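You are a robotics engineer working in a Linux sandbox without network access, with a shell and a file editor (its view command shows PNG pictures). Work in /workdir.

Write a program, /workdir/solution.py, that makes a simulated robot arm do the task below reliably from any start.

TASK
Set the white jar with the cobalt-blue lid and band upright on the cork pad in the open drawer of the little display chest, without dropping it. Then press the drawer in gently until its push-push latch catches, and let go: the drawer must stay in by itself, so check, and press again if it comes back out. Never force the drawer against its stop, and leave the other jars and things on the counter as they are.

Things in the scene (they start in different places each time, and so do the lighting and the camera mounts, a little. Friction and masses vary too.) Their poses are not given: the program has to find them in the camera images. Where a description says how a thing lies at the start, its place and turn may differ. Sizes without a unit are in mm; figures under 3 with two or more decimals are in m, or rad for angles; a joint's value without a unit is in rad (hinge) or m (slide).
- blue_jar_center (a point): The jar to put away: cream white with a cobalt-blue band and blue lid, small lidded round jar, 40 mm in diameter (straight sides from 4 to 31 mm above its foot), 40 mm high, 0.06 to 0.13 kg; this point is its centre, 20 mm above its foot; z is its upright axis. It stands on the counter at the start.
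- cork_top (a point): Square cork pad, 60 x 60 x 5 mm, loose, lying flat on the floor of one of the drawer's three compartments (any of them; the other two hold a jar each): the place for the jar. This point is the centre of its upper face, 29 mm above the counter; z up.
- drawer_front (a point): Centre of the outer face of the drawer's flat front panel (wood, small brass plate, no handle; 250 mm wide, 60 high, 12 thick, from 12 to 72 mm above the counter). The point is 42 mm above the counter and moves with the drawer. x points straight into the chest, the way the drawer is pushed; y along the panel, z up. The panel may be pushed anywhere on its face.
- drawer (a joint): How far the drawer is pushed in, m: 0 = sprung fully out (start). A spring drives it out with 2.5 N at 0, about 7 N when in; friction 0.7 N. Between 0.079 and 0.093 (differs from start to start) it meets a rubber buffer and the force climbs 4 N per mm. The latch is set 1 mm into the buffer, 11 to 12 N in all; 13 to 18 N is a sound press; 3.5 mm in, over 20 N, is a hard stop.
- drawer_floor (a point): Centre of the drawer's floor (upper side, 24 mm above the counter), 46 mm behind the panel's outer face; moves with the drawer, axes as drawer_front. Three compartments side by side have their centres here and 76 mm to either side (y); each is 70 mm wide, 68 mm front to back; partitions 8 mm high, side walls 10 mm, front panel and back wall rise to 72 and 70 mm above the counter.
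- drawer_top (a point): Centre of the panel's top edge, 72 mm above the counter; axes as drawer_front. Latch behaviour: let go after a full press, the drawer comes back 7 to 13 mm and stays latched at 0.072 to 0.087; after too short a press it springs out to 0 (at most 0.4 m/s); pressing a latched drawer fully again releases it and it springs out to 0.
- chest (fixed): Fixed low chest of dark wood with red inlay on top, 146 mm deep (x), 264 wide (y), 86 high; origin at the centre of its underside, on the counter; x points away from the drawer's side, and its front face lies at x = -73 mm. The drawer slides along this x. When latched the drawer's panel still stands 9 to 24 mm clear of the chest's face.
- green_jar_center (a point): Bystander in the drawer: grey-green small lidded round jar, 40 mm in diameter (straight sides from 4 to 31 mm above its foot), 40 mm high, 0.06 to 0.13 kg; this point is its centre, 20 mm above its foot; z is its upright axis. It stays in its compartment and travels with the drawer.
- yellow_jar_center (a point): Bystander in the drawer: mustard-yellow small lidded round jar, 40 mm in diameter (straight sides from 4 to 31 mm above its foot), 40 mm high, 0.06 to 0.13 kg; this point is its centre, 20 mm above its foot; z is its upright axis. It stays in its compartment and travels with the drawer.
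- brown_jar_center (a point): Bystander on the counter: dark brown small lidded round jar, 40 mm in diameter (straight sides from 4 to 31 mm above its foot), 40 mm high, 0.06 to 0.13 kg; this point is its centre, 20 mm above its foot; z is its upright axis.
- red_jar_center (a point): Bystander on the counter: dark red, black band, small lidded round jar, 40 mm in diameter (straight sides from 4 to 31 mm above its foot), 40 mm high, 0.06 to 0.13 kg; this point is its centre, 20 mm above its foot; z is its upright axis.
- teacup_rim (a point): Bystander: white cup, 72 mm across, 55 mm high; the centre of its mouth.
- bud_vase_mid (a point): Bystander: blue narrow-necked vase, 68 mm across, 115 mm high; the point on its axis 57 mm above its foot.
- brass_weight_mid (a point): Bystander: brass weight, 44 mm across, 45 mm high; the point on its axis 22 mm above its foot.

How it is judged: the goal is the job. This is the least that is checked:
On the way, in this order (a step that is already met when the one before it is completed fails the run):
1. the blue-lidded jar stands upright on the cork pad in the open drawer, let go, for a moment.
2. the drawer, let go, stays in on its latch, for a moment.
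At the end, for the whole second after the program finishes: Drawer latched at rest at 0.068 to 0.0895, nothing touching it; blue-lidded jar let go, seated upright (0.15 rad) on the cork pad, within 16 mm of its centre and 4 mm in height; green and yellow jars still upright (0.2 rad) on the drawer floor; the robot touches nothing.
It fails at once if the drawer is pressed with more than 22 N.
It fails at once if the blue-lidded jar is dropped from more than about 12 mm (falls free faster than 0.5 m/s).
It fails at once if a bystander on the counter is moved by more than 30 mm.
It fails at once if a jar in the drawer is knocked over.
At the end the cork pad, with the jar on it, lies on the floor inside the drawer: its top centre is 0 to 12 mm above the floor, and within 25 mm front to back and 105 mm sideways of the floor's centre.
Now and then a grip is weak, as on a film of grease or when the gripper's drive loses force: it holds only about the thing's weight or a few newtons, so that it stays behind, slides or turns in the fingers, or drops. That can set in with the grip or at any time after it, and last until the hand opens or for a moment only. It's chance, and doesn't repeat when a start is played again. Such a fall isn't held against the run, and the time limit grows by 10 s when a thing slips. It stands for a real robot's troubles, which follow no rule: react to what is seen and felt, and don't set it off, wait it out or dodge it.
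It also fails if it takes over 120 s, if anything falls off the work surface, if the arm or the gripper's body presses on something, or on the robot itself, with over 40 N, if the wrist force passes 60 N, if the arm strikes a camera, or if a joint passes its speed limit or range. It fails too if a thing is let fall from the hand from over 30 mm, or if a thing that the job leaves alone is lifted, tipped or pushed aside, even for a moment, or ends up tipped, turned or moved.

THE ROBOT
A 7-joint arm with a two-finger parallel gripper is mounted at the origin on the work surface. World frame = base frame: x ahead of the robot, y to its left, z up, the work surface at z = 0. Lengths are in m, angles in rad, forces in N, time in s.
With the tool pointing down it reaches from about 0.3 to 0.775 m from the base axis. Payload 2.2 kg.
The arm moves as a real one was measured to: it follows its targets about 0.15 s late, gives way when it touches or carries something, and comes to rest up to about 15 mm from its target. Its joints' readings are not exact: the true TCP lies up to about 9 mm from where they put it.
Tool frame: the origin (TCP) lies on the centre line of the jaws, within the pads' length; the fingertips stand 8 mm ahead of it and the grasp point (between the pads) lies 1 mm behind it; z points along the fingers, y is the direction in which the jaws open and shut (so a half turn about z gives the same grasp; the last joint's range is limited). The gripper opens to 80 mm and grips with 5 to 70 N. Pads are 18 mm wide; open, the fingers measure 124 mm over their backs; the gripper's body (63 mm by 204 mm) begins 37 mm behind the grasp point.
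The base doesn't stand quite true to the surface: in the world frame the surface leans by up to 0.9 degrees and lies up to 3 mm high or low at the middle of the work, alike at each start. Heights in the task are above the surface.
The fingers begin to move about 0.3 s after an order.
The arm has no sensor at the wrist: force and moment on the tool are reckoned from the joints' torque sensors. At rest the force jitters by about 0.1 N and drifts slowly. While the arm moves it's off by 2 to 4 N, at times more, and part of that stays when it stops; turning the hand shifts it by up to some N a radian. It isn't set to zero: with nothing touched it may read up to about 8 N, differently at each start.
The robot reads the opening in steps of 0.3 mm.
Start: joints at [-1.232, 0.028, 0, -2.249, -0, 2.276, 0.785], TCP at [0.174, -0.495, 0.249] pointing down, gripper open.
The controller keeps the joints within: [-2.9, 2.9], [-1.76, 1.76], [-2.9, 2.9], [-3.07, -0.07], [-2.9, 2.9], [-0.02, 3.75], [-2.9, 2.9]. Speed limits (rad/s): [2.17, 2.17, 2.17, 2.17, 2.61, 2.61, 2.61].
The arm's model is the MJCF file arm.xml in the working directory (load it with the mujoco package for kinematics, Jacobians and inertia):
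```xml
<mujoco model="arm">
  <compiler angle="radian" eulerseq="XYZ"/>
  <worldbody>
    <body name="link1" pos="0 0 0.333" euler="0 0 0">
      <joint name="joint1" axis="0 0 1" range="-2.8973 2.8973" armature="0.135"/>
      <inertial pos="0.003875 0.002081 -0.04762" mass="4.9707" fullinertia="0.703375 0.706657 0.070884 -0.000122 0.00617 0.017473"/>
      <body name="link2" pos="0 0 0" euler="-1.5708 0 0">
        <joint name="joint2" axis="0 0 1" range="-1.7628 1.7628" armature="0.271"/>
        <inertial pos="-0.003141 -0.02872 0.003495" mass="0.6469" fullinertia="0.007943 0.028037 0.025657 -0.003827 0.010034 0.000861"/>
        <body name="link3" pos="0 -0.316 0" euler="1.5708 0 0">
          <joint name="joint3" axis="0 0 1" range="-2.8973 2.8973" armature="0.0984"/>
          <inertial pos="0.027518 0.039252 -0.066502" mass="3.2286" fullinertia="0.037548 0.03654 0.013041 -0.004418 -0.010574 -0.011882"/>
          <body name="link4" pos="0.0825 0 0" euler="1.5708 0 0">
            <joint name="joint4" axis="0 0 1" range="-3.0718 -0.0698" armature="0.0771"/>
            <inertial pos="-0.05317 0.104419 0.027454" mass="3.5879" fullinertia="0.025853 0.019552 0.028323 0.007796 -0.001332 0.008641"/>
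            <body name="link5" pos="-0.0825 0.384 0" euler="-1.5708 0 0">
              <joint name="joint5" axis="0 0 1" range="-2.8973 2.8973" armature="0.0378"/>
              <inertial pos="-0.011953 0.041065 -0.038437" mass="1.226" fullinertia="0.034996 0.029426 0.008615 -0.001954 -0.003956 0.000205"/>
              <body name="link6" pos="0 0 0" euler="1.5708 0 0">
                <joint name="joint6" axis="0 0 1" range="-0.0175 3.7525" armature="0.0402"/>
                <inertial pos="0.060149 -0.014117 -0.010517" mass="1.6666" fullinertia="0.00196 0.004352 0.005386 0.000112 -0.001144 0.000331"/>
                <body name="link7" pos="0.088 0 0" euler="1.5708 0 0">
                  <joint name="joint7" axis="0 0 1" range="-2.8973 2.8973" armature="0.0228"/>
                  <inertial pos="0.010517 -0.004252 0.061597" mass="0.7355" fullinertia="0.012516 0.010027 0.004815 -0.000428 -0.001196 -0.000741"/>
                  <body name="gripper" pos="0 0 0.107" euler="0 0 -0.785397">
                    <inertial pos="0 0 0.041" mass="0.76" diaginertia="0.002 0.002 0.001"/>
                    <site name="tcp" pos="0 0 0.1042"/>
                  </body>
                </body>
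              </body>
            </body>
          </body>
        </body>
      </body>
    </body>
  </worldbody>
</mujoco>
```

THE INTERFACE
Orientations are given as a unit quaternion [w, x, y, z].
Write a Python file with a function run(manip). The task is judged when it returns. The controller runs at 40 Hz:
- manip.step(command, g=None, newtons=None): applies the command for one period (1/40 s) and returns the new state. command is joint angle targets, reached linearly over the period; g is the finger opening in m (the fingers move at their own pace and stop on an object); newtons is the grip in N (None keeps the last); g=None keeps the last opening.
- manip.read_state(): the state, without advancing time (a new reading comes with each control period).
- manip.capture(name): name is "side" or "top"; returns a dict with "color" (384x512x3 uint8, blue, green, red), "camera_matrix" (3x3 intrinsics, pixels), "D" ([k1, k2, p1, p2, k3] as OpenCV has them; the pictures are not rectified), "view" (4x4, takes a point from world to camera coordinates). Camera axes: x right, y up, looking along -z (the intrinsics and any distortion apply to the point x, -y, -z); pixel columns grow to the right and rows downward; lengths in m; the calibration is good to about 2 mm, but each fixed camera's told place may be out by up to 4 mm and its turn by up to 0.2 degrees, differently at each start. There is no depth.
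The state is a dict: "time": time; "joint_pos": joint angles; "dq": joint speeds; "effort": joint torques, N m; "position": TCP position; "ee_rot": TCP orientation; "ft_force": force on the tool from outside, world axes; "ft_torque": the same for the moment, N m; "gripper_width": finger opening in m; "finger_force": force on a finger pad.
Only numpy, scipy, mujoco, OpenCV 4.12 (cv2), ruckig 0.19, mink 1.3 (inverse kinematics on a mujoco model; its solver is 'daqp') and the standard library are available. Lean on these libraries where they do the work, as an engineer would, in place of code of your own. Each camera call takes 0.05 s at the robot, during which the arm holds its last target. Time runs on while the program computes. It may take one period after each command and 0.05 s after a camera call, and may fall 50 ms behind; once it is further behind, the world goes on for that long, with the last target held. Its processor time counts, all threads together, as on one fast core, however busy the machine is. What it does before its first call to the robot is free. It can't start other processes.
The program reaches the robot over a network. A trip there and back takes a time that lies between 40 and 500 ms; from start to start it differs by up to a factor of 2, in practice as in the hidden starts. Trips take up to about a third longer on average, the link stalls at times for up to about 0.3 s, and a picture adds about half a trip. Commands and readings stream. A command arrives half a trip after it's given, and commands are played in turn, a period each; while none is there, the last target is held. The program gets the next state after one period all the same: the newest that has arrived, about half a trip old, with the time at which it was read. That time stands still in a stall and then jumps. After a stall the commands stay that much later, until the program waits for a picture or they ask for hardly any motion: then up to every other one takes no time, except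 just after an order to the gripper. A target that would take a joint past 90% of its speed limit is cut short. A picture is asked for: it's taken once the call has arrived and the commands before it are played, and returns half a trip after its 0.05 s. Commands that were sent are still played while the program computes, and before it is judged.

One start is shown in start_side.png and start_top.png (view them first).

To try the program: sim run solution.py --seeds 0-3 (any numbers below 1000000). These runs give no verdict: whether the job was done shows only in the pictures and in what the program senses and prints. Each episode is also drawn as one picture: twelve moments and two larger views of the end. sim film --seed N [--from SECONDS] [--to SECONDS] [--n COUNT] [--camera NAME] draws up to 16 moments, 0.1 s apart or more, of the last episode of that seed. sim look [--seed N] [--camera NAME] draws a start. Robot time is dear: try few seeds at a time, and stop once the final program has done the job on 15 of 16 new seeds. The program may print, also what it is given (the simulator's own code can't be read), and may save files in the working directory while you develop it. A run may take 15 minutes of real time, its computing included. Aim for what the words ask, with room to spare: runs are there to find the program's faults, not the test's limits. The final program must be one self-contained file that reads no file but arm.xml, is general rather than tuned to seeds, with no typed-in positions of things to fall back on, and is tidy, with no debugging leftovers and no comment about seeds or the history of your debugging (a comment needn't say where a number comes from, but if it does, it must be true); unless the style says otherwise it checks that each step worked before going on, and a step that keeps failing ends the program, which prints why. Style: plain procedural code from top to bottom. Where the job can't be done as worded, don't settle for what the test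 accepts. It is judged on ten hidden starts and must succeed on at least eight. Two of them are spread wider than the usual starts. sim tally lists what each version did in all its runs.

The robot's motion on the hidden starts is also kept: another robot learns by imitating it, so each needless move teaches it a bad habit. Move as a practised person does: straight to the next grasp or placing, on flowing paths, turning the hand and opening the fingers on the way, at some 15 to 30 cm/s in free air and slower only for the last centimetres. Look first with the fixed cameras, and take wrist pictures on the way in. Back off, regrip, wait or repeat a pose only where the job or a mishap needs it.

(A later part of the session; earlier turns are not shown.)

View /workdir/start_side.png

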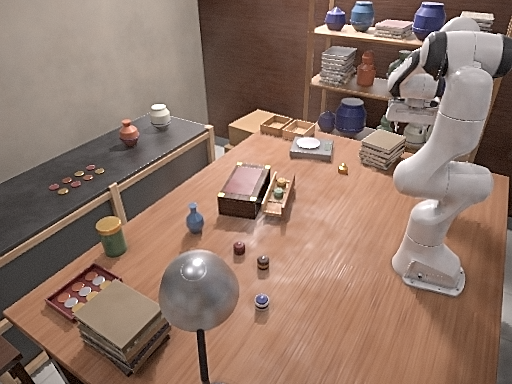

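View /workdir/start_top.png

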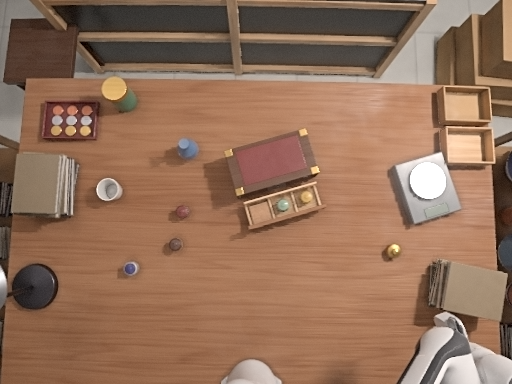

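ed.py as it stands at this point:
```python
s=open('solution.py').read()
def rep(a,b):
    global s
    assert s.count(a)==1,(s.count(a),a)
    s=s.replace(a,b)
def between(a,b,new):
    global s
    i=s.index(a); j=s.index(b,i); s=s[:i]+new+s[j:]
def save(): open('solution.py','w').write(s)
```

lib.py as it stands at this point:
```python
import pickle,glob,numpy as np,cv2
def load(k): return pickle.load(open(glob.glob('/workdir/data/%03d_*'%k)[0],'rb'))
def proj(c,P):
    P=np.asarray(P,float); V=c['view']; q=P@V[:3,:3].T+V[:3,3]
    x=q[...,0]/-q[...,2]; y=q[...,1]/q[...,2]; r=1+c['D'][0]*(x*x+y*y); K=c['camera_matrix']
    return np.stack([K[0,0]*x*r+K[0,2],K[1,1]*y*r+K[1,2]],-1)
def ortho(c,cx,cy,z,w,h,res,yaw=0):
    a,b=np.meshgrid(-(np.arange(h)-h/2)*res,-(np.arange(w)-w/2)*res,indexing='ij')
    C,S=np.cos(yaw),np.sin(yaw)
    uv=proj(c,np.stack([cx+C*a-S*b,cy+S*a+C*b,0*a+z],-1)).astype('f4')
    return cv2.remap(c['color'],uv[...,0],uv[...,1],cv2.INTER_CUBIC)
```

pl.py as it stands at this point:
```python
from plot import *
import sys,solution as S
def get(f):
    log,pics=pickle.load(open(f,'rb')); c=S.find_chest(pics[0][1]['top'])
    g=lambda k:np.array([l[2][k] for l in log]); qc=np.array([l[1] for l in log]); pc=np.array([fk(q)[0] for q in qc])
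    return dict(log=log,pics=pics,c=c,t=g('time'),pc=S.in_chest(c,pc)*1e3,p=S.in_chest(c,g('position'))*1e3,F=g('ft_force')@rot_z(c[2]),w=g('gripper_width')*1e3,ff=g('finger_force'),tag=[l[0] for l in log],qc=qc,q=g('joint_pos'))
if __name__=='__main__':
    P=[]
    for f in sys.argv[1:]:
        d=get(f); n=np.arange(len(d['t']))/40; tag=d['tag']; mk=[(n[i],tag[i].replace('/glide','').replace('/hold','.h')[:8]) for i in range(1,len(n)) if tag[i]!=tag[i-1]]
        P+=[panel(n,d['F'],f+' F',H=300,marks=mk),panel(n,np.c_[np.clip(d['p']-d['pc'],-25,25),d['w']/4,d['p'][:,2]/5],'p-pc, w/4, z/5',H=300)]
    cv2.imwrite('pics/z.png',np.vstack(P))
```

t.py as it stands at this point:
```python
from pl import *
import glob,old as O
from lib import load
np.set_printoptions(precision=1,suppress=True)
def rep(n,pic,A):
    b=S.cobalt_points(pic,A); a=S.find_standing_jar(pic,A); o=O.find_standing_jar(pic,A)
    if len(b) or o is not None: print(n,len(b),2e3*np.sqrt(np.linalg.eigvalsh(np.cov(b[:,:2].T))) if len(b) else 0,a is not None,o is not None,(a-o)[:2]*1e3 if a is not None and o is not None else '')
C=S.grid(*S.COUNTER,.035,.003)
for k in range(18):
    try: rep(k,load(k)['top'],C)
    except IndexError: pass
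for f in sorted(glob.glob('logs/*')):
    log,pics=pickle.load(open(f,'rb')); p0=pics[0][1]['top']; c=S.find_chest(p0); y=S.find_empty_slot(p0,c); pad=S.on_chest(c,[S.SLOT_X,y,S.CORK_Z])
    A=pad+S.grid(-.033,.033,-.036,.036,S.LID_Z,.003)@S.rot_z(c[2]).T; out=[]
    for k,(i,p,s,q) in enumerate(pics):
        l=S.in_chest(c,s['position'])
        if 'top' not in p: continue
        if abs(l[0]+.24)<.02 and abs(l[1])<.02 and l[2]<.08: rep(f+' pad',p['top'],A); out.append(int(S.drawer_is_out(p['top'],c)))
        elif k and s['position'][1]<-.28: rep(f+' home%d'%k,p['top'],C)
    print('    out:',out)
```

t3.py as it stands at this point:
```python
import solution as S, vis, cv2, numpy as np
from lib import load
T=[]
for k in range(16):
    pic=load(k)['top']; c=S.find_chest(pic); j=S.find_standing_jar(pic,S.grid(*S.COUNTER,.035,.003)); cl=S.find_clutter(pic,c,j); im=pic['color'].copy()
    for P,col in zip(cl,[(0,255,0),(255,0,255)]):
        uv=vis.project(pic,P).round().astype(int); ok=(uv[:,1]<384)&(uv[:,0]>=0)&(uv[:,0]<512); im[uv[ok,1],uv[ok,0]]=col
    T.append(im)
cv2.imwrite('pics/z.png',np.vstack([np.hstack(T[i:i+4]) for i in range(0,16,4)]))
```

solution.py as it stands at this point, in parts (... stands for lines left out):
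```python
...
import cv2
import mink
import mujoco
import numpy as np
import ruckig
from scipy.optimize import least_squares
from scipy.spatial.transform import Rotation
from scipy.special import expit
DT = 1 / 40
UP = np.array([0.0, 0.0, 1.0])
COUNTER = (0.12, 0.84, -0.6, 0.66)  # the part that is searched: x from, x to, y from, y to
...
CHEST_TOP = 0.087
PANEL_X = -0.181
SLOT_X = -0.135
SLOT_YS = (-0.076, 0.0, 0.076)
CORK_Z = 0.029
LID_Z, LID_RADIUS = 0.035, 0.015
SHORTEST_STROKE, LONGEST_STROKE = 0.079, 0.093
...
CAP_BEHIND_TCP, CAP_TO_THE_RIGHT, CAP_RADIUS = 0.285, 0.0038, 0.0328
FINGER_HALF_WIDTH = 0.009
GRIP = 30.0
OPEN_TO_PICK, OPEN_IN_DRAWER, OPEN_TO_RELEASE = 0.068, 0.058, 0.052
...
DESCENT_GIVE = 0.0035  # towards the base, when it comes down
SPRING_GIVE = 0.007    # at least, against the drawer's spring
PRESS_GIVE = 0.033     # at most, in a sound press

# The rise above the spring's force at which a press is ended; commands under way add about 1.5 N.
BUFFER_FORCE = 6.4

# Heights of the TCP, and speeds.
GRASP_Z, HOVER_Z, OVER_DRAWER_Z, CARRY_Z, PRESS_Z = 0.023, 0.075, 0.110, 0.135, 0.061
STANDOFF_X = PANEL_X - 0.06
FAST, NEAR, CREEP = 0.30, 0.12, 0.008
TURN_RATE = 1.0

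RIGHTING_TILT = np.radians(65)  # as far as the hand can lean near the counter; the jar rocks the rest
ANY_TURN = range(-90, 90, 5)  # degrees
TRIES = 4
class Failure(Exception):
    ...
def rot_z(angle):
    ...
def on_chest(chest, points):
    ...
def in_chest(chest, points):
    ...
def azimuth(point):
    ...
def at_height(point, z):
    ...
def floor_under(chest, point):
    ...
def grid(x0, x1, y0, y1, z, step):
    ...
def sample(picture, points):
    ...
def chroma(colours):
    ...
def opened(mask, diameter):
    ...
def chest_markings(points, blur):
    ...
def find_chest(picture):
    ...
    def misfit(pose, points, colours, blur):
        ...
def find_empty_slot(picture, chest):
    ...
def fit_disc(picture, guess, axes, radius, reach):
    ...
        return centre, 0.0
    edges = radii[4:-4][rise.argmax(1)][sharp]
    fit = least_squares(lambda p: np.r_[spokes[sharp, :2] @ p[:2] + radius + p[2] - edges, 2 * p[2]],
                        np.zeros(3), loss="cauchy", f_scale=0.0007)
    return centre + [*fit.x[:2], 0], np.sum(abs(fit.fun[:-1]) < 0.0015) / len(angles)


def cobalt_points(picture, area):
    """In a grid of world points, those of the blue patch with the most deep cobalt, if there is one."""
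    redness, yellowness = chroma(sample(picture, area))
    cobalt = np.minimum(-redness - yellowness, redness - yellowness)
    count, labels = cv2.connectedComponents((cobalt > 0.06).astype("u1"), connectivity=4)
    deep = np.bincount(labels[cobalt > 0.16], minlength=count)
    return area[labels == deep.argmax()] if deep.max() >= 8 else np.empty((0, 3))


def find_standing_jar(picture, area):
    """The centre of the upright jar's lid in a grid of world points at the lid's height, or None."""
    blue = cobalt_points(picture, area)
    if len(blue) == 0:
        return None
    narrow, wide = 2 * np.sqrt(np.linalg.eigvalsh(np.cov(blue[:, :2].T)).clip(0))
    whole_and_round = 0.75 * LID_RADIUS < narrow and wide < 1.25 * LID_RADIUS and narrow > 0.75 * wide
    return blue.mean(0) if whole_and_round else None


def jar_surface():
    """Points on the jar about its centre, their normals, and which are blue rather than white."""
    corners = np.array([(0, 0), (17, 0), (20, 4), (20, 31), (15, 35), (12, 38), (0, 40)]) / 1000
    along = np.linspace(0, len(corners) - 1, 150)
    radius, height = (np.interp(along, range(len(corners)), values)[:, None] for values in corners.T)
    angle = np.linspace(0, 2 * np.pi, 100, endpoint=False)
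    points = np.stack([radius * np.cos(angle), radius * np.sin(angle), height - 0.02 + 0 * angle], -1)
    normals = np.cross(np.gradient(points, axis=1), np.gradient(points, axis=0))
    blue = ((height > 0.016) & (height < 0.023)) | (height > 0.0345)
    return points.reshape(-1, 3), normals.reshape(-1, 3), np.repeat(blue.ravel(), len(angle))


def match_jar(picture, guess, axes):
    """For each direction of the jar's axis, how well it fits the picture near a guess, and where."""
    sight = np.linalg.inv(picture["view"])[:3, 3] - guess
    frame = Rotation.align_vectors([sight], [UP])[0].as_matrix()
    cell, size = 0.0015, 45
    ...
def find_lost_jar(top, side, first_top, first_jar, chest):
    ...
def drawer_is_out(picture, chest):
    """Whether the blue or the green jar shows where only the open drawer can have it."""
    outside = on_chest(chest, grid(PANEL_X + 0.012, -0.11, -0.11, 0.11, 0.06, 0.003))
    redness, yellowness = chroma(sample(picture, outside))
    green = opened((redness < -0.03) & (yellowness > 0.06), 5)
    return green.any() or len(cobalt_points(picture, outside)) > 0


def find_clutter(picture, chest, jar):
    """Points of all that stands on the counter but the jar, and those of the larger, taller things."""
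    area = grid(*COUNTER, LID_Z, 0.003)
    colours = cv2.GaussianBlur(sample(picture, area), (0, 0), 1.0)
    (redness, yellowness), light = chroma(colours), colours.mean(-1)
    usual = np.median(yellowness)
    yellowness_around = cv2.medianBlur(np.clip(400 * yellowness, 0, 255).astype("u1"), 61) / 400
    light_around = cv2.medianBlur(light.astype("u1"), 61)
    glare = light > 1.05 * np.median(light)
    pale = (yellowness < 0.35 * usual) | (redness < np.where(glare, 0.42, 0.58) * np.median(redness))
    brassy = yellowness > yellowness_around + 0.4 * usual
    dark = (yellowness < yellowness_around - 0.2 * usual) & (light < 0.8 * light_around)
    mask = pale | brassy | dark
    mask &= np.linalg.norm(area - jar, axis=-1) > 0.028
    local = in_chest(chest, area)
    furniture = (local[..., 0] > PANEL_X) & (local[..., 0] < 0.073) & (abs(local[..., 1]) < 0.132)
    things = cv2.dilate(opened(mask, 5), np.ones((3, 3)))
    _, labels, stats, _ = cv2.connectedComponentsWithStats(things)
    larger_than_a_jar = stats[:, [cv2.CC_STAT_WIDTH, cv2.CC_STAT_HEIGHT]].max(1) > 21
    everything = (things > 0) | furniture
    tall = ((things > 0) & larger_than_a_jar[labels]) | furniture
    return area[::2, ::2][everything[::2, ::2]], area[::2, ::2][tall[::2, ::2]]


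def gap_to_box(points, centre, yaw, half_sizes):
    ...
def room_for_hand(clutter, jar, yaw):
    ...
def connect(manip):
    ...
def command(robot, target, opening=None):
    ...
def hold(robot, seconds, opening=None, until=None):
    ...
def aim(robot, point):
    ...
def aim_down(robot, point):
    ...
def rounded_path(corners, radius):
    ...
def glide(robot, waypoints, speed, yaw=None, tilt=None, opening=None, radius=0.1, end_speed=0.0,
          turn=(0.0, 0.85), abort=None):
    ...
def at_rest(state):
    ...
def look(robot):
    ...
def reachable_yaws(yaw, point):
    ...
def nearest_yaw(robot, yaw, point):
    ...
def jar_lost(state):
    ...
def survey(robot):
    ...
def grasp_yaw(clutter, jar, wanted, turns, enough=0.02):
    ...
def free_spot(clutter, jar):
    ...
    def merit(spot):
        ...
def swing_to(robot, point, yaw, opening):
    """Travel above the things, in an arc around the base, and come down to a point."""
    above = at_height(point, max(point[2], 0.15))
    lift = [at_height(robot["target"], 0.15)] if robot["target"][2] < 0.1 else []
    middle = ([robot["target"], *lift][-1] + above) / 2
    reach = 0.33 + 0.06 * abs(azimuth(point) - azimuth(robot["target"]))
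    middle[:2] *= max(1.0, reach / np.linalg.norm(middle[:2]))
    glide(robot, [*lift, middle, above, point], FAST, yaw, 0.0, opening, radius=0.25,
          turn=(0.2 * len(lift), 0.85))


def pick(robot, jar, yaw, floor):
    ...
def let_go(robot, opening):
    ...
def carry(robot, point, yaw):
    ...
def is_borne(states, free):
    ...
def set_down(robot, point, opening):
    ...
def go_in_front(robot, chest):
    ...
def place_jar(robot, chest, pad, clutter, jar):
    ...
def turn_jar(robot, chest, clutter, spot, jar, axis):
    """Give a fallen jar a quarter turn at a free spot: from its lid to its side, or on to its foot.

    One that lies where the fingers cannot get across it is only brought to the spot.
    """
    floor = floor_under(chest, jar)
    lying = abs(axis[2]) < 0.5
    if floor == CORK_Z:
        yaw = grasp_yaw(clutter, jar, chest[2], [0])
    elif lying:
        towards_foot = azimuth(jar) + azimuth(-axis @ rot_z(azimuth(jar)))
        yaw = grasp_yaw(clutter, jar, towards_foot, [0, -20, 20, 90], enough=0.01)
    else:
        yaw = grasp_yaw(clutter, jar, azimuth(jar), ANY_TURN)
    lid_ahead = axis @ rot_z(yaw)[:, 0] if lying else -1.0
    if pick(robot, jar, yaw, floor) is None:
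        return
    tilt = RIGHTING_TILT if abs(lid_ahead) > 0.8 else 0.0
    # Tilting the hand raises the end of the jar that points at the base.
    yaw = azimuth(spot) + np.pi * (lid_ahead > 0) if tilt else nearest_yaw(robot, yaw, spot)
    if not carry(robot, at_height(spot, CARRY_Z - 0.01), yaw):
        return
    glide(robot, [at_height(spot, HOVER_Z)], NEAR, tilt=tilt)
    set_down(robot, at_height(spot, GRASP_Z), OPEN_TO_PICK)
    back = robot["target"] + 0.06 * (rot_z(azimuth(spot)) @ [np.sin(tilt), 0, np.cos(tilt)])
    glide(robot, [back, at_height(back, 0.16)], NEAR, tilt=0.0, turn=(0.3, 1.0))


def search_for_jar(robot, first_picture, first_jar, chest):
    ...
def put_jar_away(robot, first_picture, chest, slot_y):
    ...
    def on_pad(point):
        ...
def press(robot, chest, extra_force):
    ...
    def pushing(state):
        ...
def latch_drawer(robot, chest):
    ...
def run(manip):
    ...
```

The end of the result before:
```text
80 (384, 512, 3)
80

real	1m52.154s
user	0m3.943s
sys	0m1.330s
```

```bash
cd /workdir; python - <<'E'
from ed import *
between('def cobalt_points','def jar_surface','''def find_standing_jar(picture, area):
    """The centre of the upright jar's lid in a grid of world points at the lid's height, or None.

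    The lid is the bluest round patch of its size; reflections can wash it out towards violet.
    """
    redness, yellowness = chroma(sample(picture, area))
    blueness = -yellowness
    count, labels = cv2.connectedComponents((blueness > 0.08).astype("u1"), connectivity=4)
    best, lid = 0.13, None
    for k in 1 + np.flatnonzero(np.bincount(labels.ravel())[1:] >= 20):
        patch = labels == k
        depth = np.percentile(blueness[patch], 80)
        if depth < best or not -0.6 * depth < np.percentile(redness[patch], 20) < 0.8 * depth:
            continue
        points = area[patch & (blueness > 0.3 * depth)]
        narrow, wide = 2 * np.sqrt(np.linalg.eigvalsh(np.cov(points[:, :2].T)).clip(0))
        if narrow > 0.7 * max(LID_RADIUS, wide) and wide < 1.3 * LID_RADIUS:
            best, lid = depth, points.mean(0)
    return lid


''')
rep('    count, labels = cv2.connectedComponents((blueness','    _, labels = cv2.connectedComponents((blueness')
rep('green.any() or len(cobalt_points(picture, outside)) > 0','green.any() or find_standing_jar(picture, outside) is not None')
save()
E
cat > t5.py <<'E'
from lib import *
import solution as S, vis, glob
cv2.setNumThreads(1); np.set_printoptions(precision=2,suppress=True,linewidth=160)
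base=load(2)['top']; C=S.grid(*S.COUNTER,.035,.003); T=[]; R=[]; others=[]
pics=[load(k)['top'] for k in range(17)]+[dict(base,color=cv2.imread(f)) for f in sorted(glob.glob('looks/*'))]
for n,pic in enumerate(pics):
    j=S.find_standing_jar(pic,C); c=S.find_chest(pic); y=None if c is None else S.find_empty_slot(pic,c)
    if j is None or y is None: print('FAIL',n,j,c,y); continue
    r,ye=S.chroma(S.sample(pic,C)); b=-ye; k,l=cv2.connectedComponents((b>.08).astype('u1'),connectivity=4)
    for i in range(1,k):
        m=l==i
        if m.sum()<20: continue
        d=np.percentile(b[m],80); P=C[m&(b>.3*d)]; e=2e3*np.sqrt(np.linalg.eigvalsh(np.cov(P[:,:2].T))); row=[d,np.percentile(r[m],20)/d,*e]
        if np.linalg.norm(P.mean(0)-j)<.003: me=row
        elif e[1]<22 and e[0]>9: others.append(row)
    t=np.array([np.median(S.chroma(S.sample(pic,S.on_chest(c,S.grid(-.145,-.125,v-.01,v+.01,.06,.002)))),(1,2)) for v in S.SLOT_YS]); g=t[:,0].argmin(); e=S.SLOT_YS.index(y); ye_=3-g-e
    cl=S.find_clutter(pic,c,j); yaw=S.grasp_yaw(cl,j,c[2],S.ANY_TURN)
    R.append(me+[t[e,0]-t[g,0],t[ye_,1]-t[e,1],t[g,0],S.drawer_is_out(pic,c),*np.array(S.room_for_hand(cl,j,yaw))*1e3,*j[:2],*c])
    im=pic['color'].copy()
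    for P,col in zip(cl,[(0,255,0),(255,0,255)]):
        P=P[np.linalg.norm(P-j,axis=1)<.17]; uv=vis.project(pic,P).round().astype(int); im[uv[:,1],uv[:,0]]=col
    for hs,z in (((.011,.056),.035),((.0315,.102),.035)):
        cv2.polylines(im,[vis.project(pic,j+np.array([[1,1,0],[1,-1,0],[-1,-1,0],[-1,1,0]])*[*hs,0]@S.rot_z(yaw).T).round().astype('i4')],True,(255,255,0))
    u,v=vis.project(pic,j).round().astype(int); a=im[v-48:v+48,u-48:u+48]
    d=S.sample(pic,S.on_chest(c,S.grid(-.185,-.085,-.13,.13,.06,.26/95)[::-1,::-1])).astype('u1').copy(); cv2.circle(d,(int(47.5-y/.26*95),19),2,(0,0,255),-1)
    T.append(np.vstack([a,d[:,:96]]))
R=np.array(R,float); print('depth hue narrow wide green yellow gred out fing body jar chest\n',R.min(0),'\n',np.percentile(R,5,axis=0),'\n',R.max(0)); print(np.array(sorted(others)[::-1][:6]))
while len(T)%13: T.append(0*T[0])
cv2.imwrite('pics/z.png',cv2.resize(np.vstack([np.hstack(T[i:i+13]) for i in range(0,len(T),13)]),None,fx=1.6,fy=1.6,interpolation=2))
E
python t5.py
```

View /workdir/pics/z.png

```text
depth hue narrow wide green yellow gred out fing body jar chest
 [ 0.24 -0.09 13.93 15.31  0.27  0.08 -0.12  1.   18.45 13.18  0.32  0.09  0.57 -0.3  -0.3 ] 
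 [ 0.28 -0.06 14.36 15.89  0.29  0.11 -0.11  1.   21.33 20.5   0.36  0.13  0.58 -0.28 -0.26] 
 [  0.42   0.43  16.73  17.72   0.4    0.21  -0.05   1.   159.6  227.43   0.71   0.45   0.73   0.05   0.31]
[]
```

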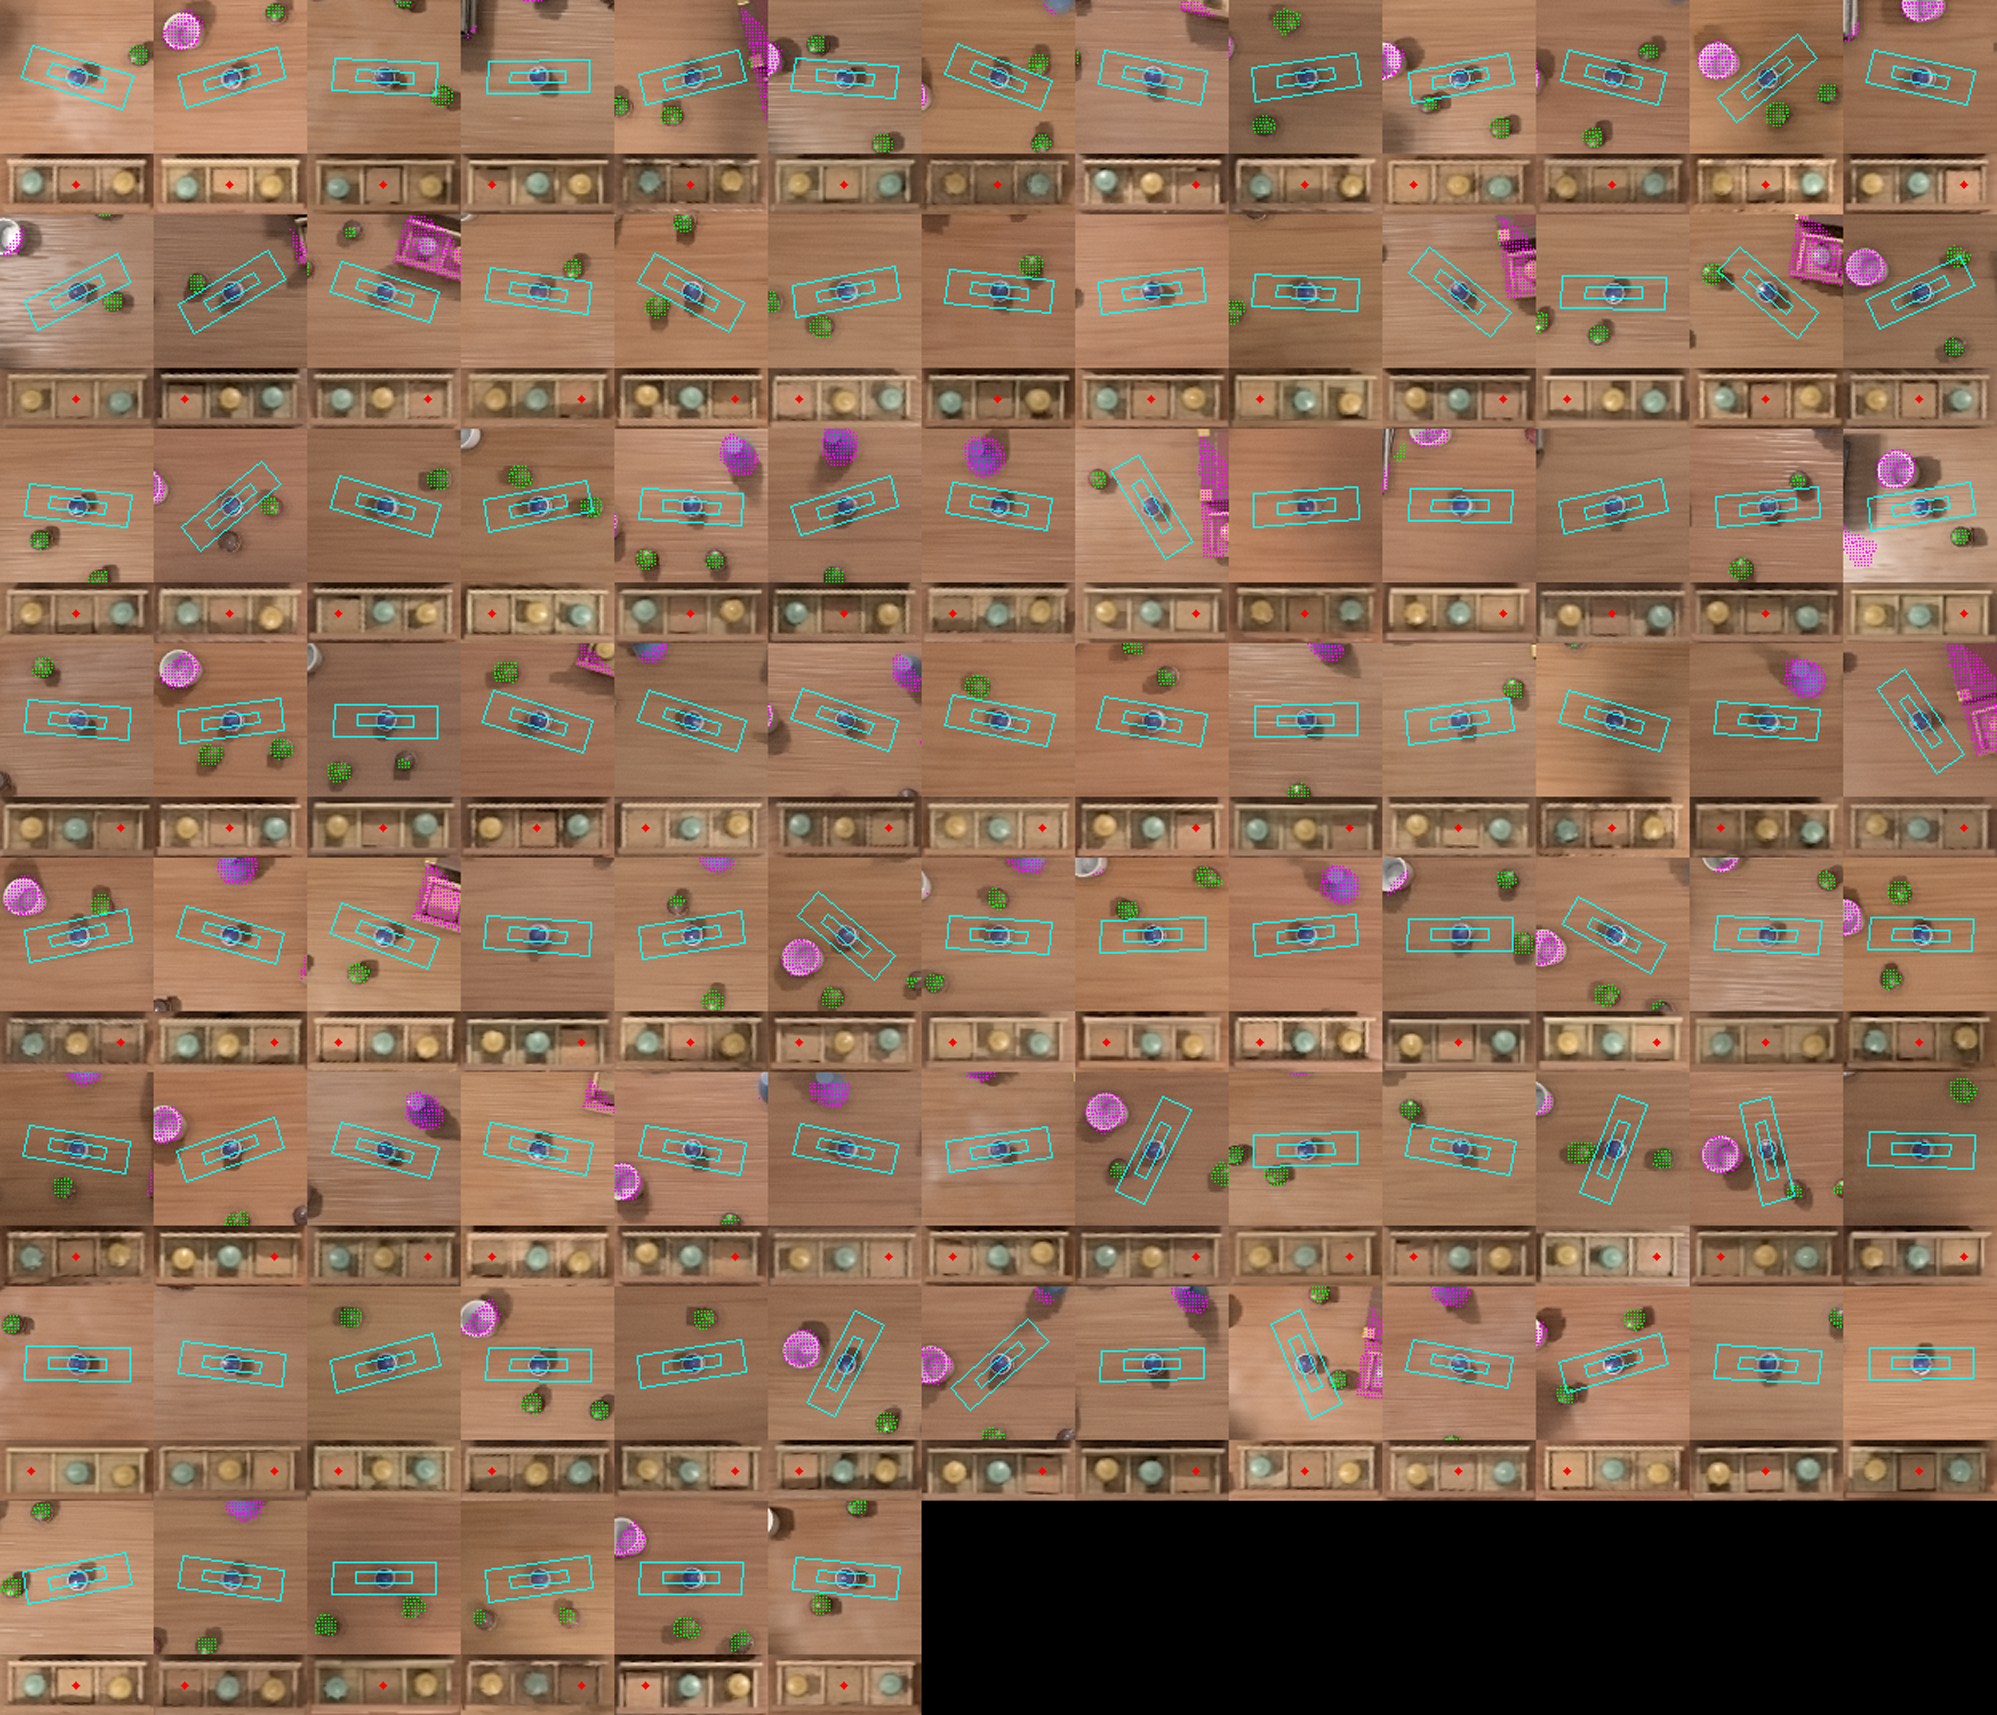

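```bash
cd /workdir; python - <<'E'
from ed import *
between('    usual = np.median(yellowness)','    mask = pale','''    warmth = redness + yellowness
    warmth_around = cv2.medianBlur(np.clip(200 * warmth, 0, 255).astype("u1"), 61) / 200
    light_around = cv2.medianBlur(light.astype("u1"), 61)
    glare = light > 1.05 * np.median(light)
    less_yellow = 1 - yellowness / np.median(yellowness)
    pale = (less_yellow > 0.65) | (redness < np.where(glare, 0.42, 0.58) * np.median(redness))
    brassy = less_yellow < -0.4
    dark = (light < 0.85 * light_around) & ((less_yellow > 0.4) | (warmth < 0.88 * warmth_around))
''')
rep('0.110, 0.135, 0.061','0.110, 0.150, 0.061')
rep('at_height(spot, CARRY_Z - 0.01)','at_height(spot, CARRY_Z - 0.025)')
rep('''max(point[2], 0.15))
    lift = [at_height(robot["target"], 0.15)]''','''max(point[2], CARRY_Z))
    lift = [at_height(robot["target"], CARRY_Z)]''')
save()
E
python t5.py; cp pics/z.png pics/sheet.png; cat > t.py <<'E'
from pl import *
import glob
np.set_printoptions(precision=3,suppress=True)
C=S.grid(*S.COUNTER,.035,.003)
for f in sorted(glob.glob('logs/*')):
    log,pics=pickle.load(open(f,'rb')); p0=pics[0][1]['top']; c=S.find_chest(p0); y=S.find_empty_slot(p0,c); pad=S.on_chest(c,[S.SLOT_X,y,S.CORK_Z]); j=S.find_standing_jar(p0,C)
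    A=pad+S.grid(-.033,.033,-.036,.036,S.LID_Z,.003)@S.rot_z(c[2]).T; out=[]
    for k,(i,p,s,q) in enumerate(pics):
        l=S.in_chest(c,s['position'])
        if 'top' not in p: continue
        if abs(l[0]+.24)<.02 and abs(l[1])<.02 and l[2]<.08:
            a=S.find_standing_jar(p['top'],A); out.append((None if a is None else round(1e3*np.linalg.norm((a-pad)[:2])),int(S.drawer_is_out(p['top'],c))))
        elif k and s['position'][1]<-.28:
            out.append('up' if S.find_standing_jar(p['top'],C) is not None else '-')
            if '2217141' in f: print(k,S.find_lost_jar(p['top'],pics[k-1][1]['side'],p0,j,c))
    print(f,out)
E
python t.py; python pl.py logs/2217141.pkl
```

View /workdir/pics/sheet.png

View /workdir/pics/z.png

```text
depth hue narrow wide green yellow gred out fing body jar chest
 [ 0.24 -0.09 13.93 15.31  0.27  0.08 -0.12  1.   20.22  9.82  0.32  0.09  0.57 -0.3  -0.3 ] 
 [ 0.28 -0.06 14.36 15.89  0.29  0.11 -0.11  1.   22.1  20.6   0.36  0.13  0.58 -0.28 -0.26] 
 [  0.42   0.43  16.73  17.72   0.4    0.21  -0.05   1.   162.89 227.43   0.71   0.45   0.73   0.05   0.31]
[]
logs/1962350.pkl [(13, 1), (None, 0)]
logs/1962879.pkl [(4, 1), (None, 0)]
logs/1963200.pkl [(3, 1), (None, 0)]
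logs/1986168.pkl [(4, 1), (None, 0)]
logs/1986555.pkl [(4, 1), (None, 0)]
logs/1986647.pkl ['-', (6, 1), (None, 0)]
logs/1986796.pkl [(5, 1), (None, 0)]
logs/1990174.pkl [(6, 1), (None, 0)]
logs/1990224.pkl [(7, 1), (None, 0)]
logs/2004866.pkl ['-']
logs/2005016.pkl ['-']
logs/2005155.pkl ['-']
logs/2007141.pkl ['-']
logs/2043938.pkl ['-', '-', 'up', 'up', (6, 1), (None, 0)]
logs/2044494.pkl ['-', '-', 'up', 'up', (6, 1), (None, 0)]
logs/2047203.pkl ['-', '-', '-', '-', 'up', 'up', (4, 1), (None, 0)]
logs/2068315.pkl ['up', (3, 1), (6, 1), (None, 0)]
logs/2072878.pkl [(11, 1), (None, 0)]
logs/2087959.pkl ['-', '-', '-', '-', '-', '-', '-', '-', '-']
logs/2106333.pkl ['-', '-', '-', 'up', (4, 1), (None, 0)]
logs/2118087.pkl ['-', '-', 'up', (4, 1), (None, 0)]
logs/2124615.pkl ['-', '-', '-', '-', 'up', 'up', 'up']
logs/2190092.pkl [(2, 1), (None, 0)]
5 (array([ 0.458, -0.197,  0.049]), array([-0., -1.,  0.]))
7 (array([ 0.458, -0.197,  0.049]), array([-0., -1.,  0.]))
10 (array([ 0.451, -0.194,  0.049]), array([ 0.,  0., -1.]))
14 (array([0.294, 0.126, 0.02 ]), array([-0.342, -0.94 ,  0.   ]))
16 (array([0.294, 0.126, 0.02 ]), array([-0.342, -0.94 ,  0.   ]))
20 (array([0.296, 0.13 , 0.02 ]), array([0., 0., 1.]))
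logs/2217141.pkl ['-', '-', '-', '-', '-', 'up', (3, 1), (None, 0)]
```

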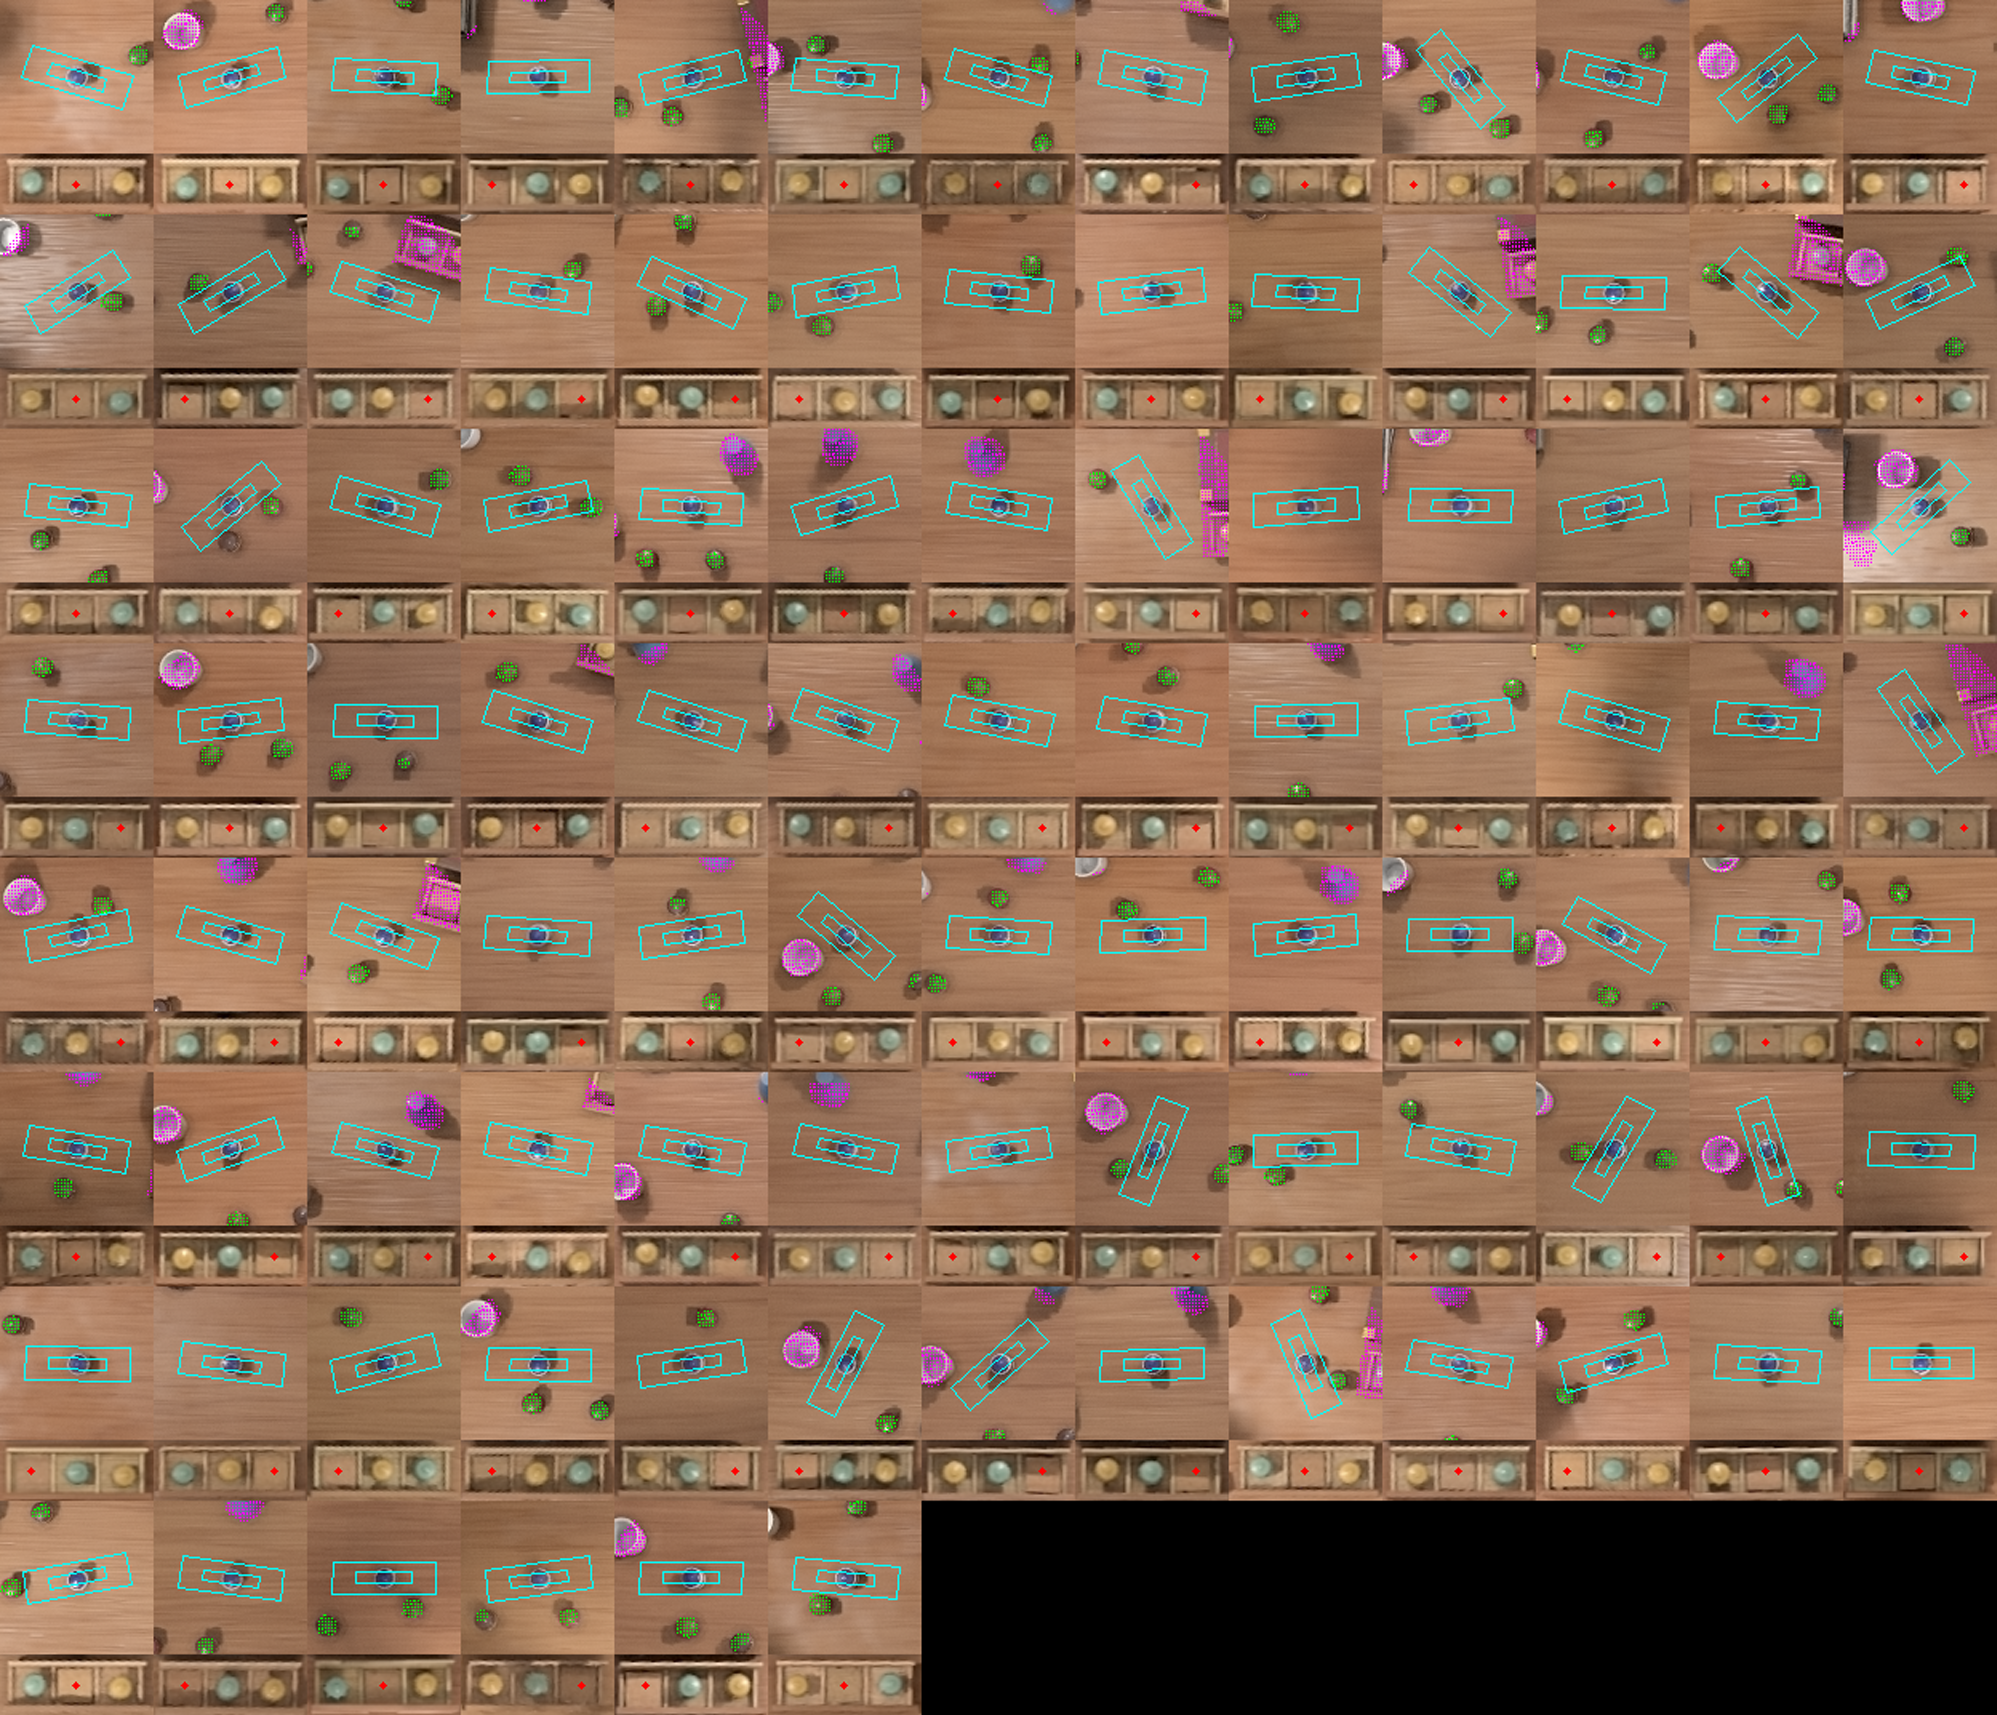

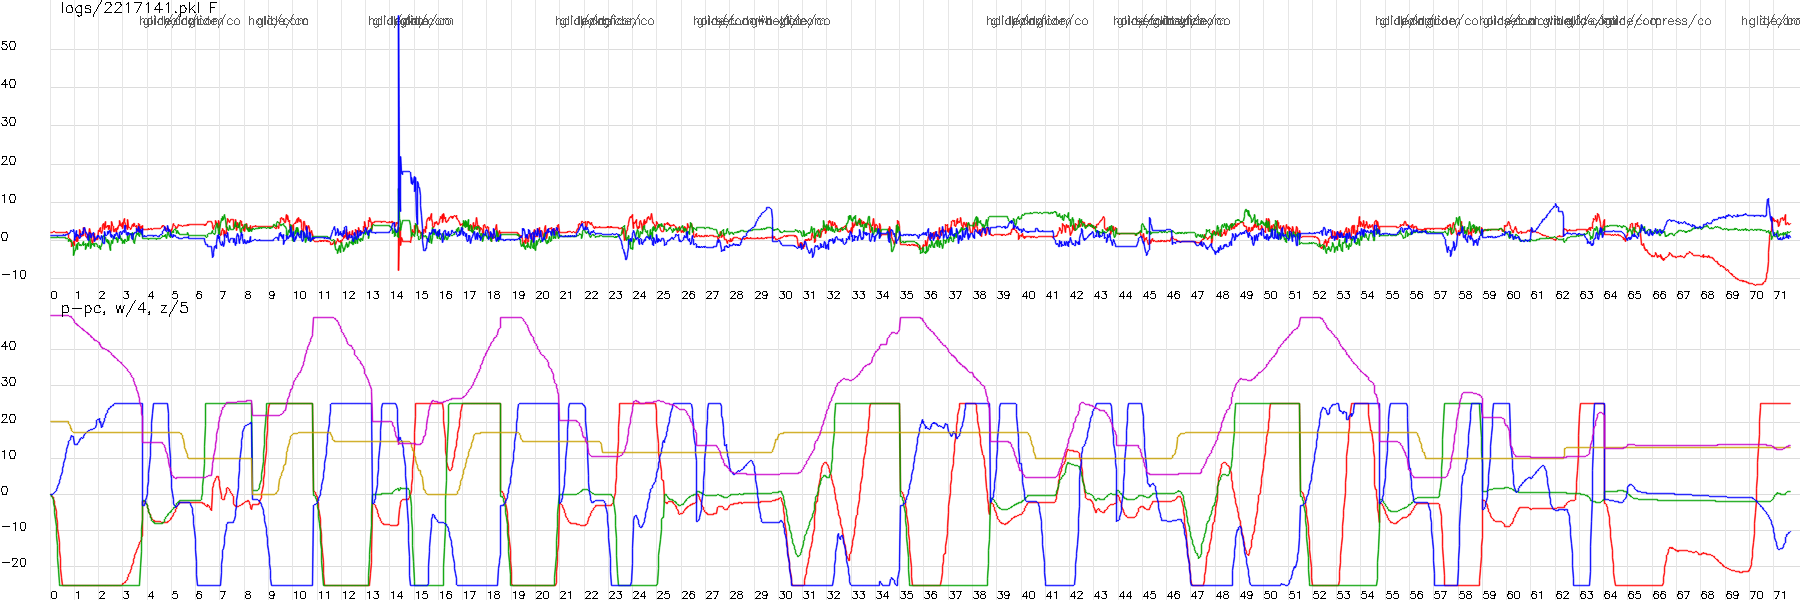

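```bash
cd /workdir; python - <<'E'
from lib import *
import solution as S
np.set_printoptions(precision=2,suppress=True,linewidth=200)
pic=dict(load(2)['top'],color=cv2.imread('looks/1010.png')); C=S.grid(*S.COUNTER,.035,.003); j=S.find_standing_jar(pic,C)
G=S.grid(-.1,-.04,-.03,.03,.035,.003)+[*j[:2],0]; im=cv2.GaussianBlur(S.sample(pic,G),(0,0),1); r,y=S.chroma(im); R,Y=S.chroma(S.sample(pic,C)); print(np.median(R),np.median(Y),np.median(S.sample(pic,C).mean(-1)))
print(r[::2,::2],'\n',y[::2,::2],'\n',im.mean(-1)[::2,::2].round())
E
```

```text
0.29278326 0.19940662 120.27572
[[0.29 0.29 0.29 0.29 0.28 0.28 0.28 0.28 0.28 0.28 0.29]
 [0.3  0.3  0.3  0.29 0.29 0.28 0.27 0.28 0.29 0.29 0.3 ]
 [0.31 0.32 0.3  0.28 0.29 0.3  0.27 0.28 0.3  0.3  0.3 ]
 [0.32 0.33 0.28 0.26 0.25 0.25 0.27 0.3  0.31 0.29 0.29]
 [0.32 0.31 0.27 0.23 0.21 0.22 0.26 0.3  0.32 0.29 0.28]
 [0.32 0.31 0.29 0.25 0.21 0.21 0.25 0.29 0.31 0.29 0.28]
 [0.31 0.31 0.31 0.28 0.23 0.24 0.27 0.29 0.3  0.29 0.28]
 [0.3  0.31 0.31 0.33 0.3  0.28 0.3  0.32 0.31 0.29 0.29]
 [0.3  0.3  0.31 0.32 0.33 0.34 0.34 0.31 0.31 0.31 0.31]
 [0.3  0.3  0.3  0.29 0.29 0.3  0.3  0.29 0.3  0.31 0.3 ]
 [0.29 0.3  0.3  0.3  0.29 0.29 0.29 0.29 0.3  0.3  0.29]] 
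 [[0.2  0.2  0.2  0.2  0.2  0.19 0.19 0.19 0.2  0.19 0.2 ]
 [0.2  0.2  0.21 0.2  0.19 0.18 0.18 0.18 0.19 0.2  0.2 ]
 [0.22 0.22 0.21 0.18 0.17 0.17 0.16 0.17 0.19 0.2  0.21]
 [0.23 0.23 0.19 0.15 0.12 0.12 0.13 0.16 0.19 0.19 0.19]
 [0.23 0.22 0.17 0.12 0.09 0.09 0.11 0.14 0.18 0.18 0.18]
 [0.24 0.22 0.19 0.13 0.09 0.08 0.1  0.13 0.16 0.18 0.18]
 [0.22 0.22 0.2  0.15 0.1  0.1  0.11 0.14 0.16 0.18 0.19]
 [0.21 0.21 0.21 0.21 0.15 0.14 0.15 0.17 0.19 0.19 0.2 ]
 [0.21 0.21 0.21 0.21 0.2  0.2  0.21 0.2  0.2  0.21 0.21]
 [0.21 0.21 0.21 0.2  0.19 0.19 0.19 0.19 0.2  0.21 0.21]
 [0.2  0.2  0.21 0.2  0.2  0.19 0.19 0.2  0.2  0.2  0.2 ]] 
 [[106. 103.  99.  99. 102. 103. 105. 106. 107. 109. 109.]
 [104. 100.  96.  96.  95.  96. 101. 102. 103. 104. 104.]
 [ 96.  89.  90.  92.  84.  80.  90.  91.  93.  99. 100.]
 [ 92.  85.  92.  90.  89.  84.  82.  77.  81. 100. 104.]
 [ 92.  91.  96.  96.  99.  95.  82.  73.  75.  97. 106.]
 [ 93.  92.  88.  88.  97.  97.  83.  74.  77.  94. 105.]
 [100.  94.  85.  83.  94.  86.  76.  73.  80.  96. 104.]
 [105.  99.  88.  73.  76.  75.  70.  70.  79.  97. 104.]
 [110. 106.  97.  87.  76.  69.  69.  79.  88.  96. 102.]
 [113. 111. 107. 106. 100.  94.  93.  98.  99. 102. 107.]
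 [118. 115. 110. 109. 106. 104. 105. 104. 105. 109. 113.]]
```

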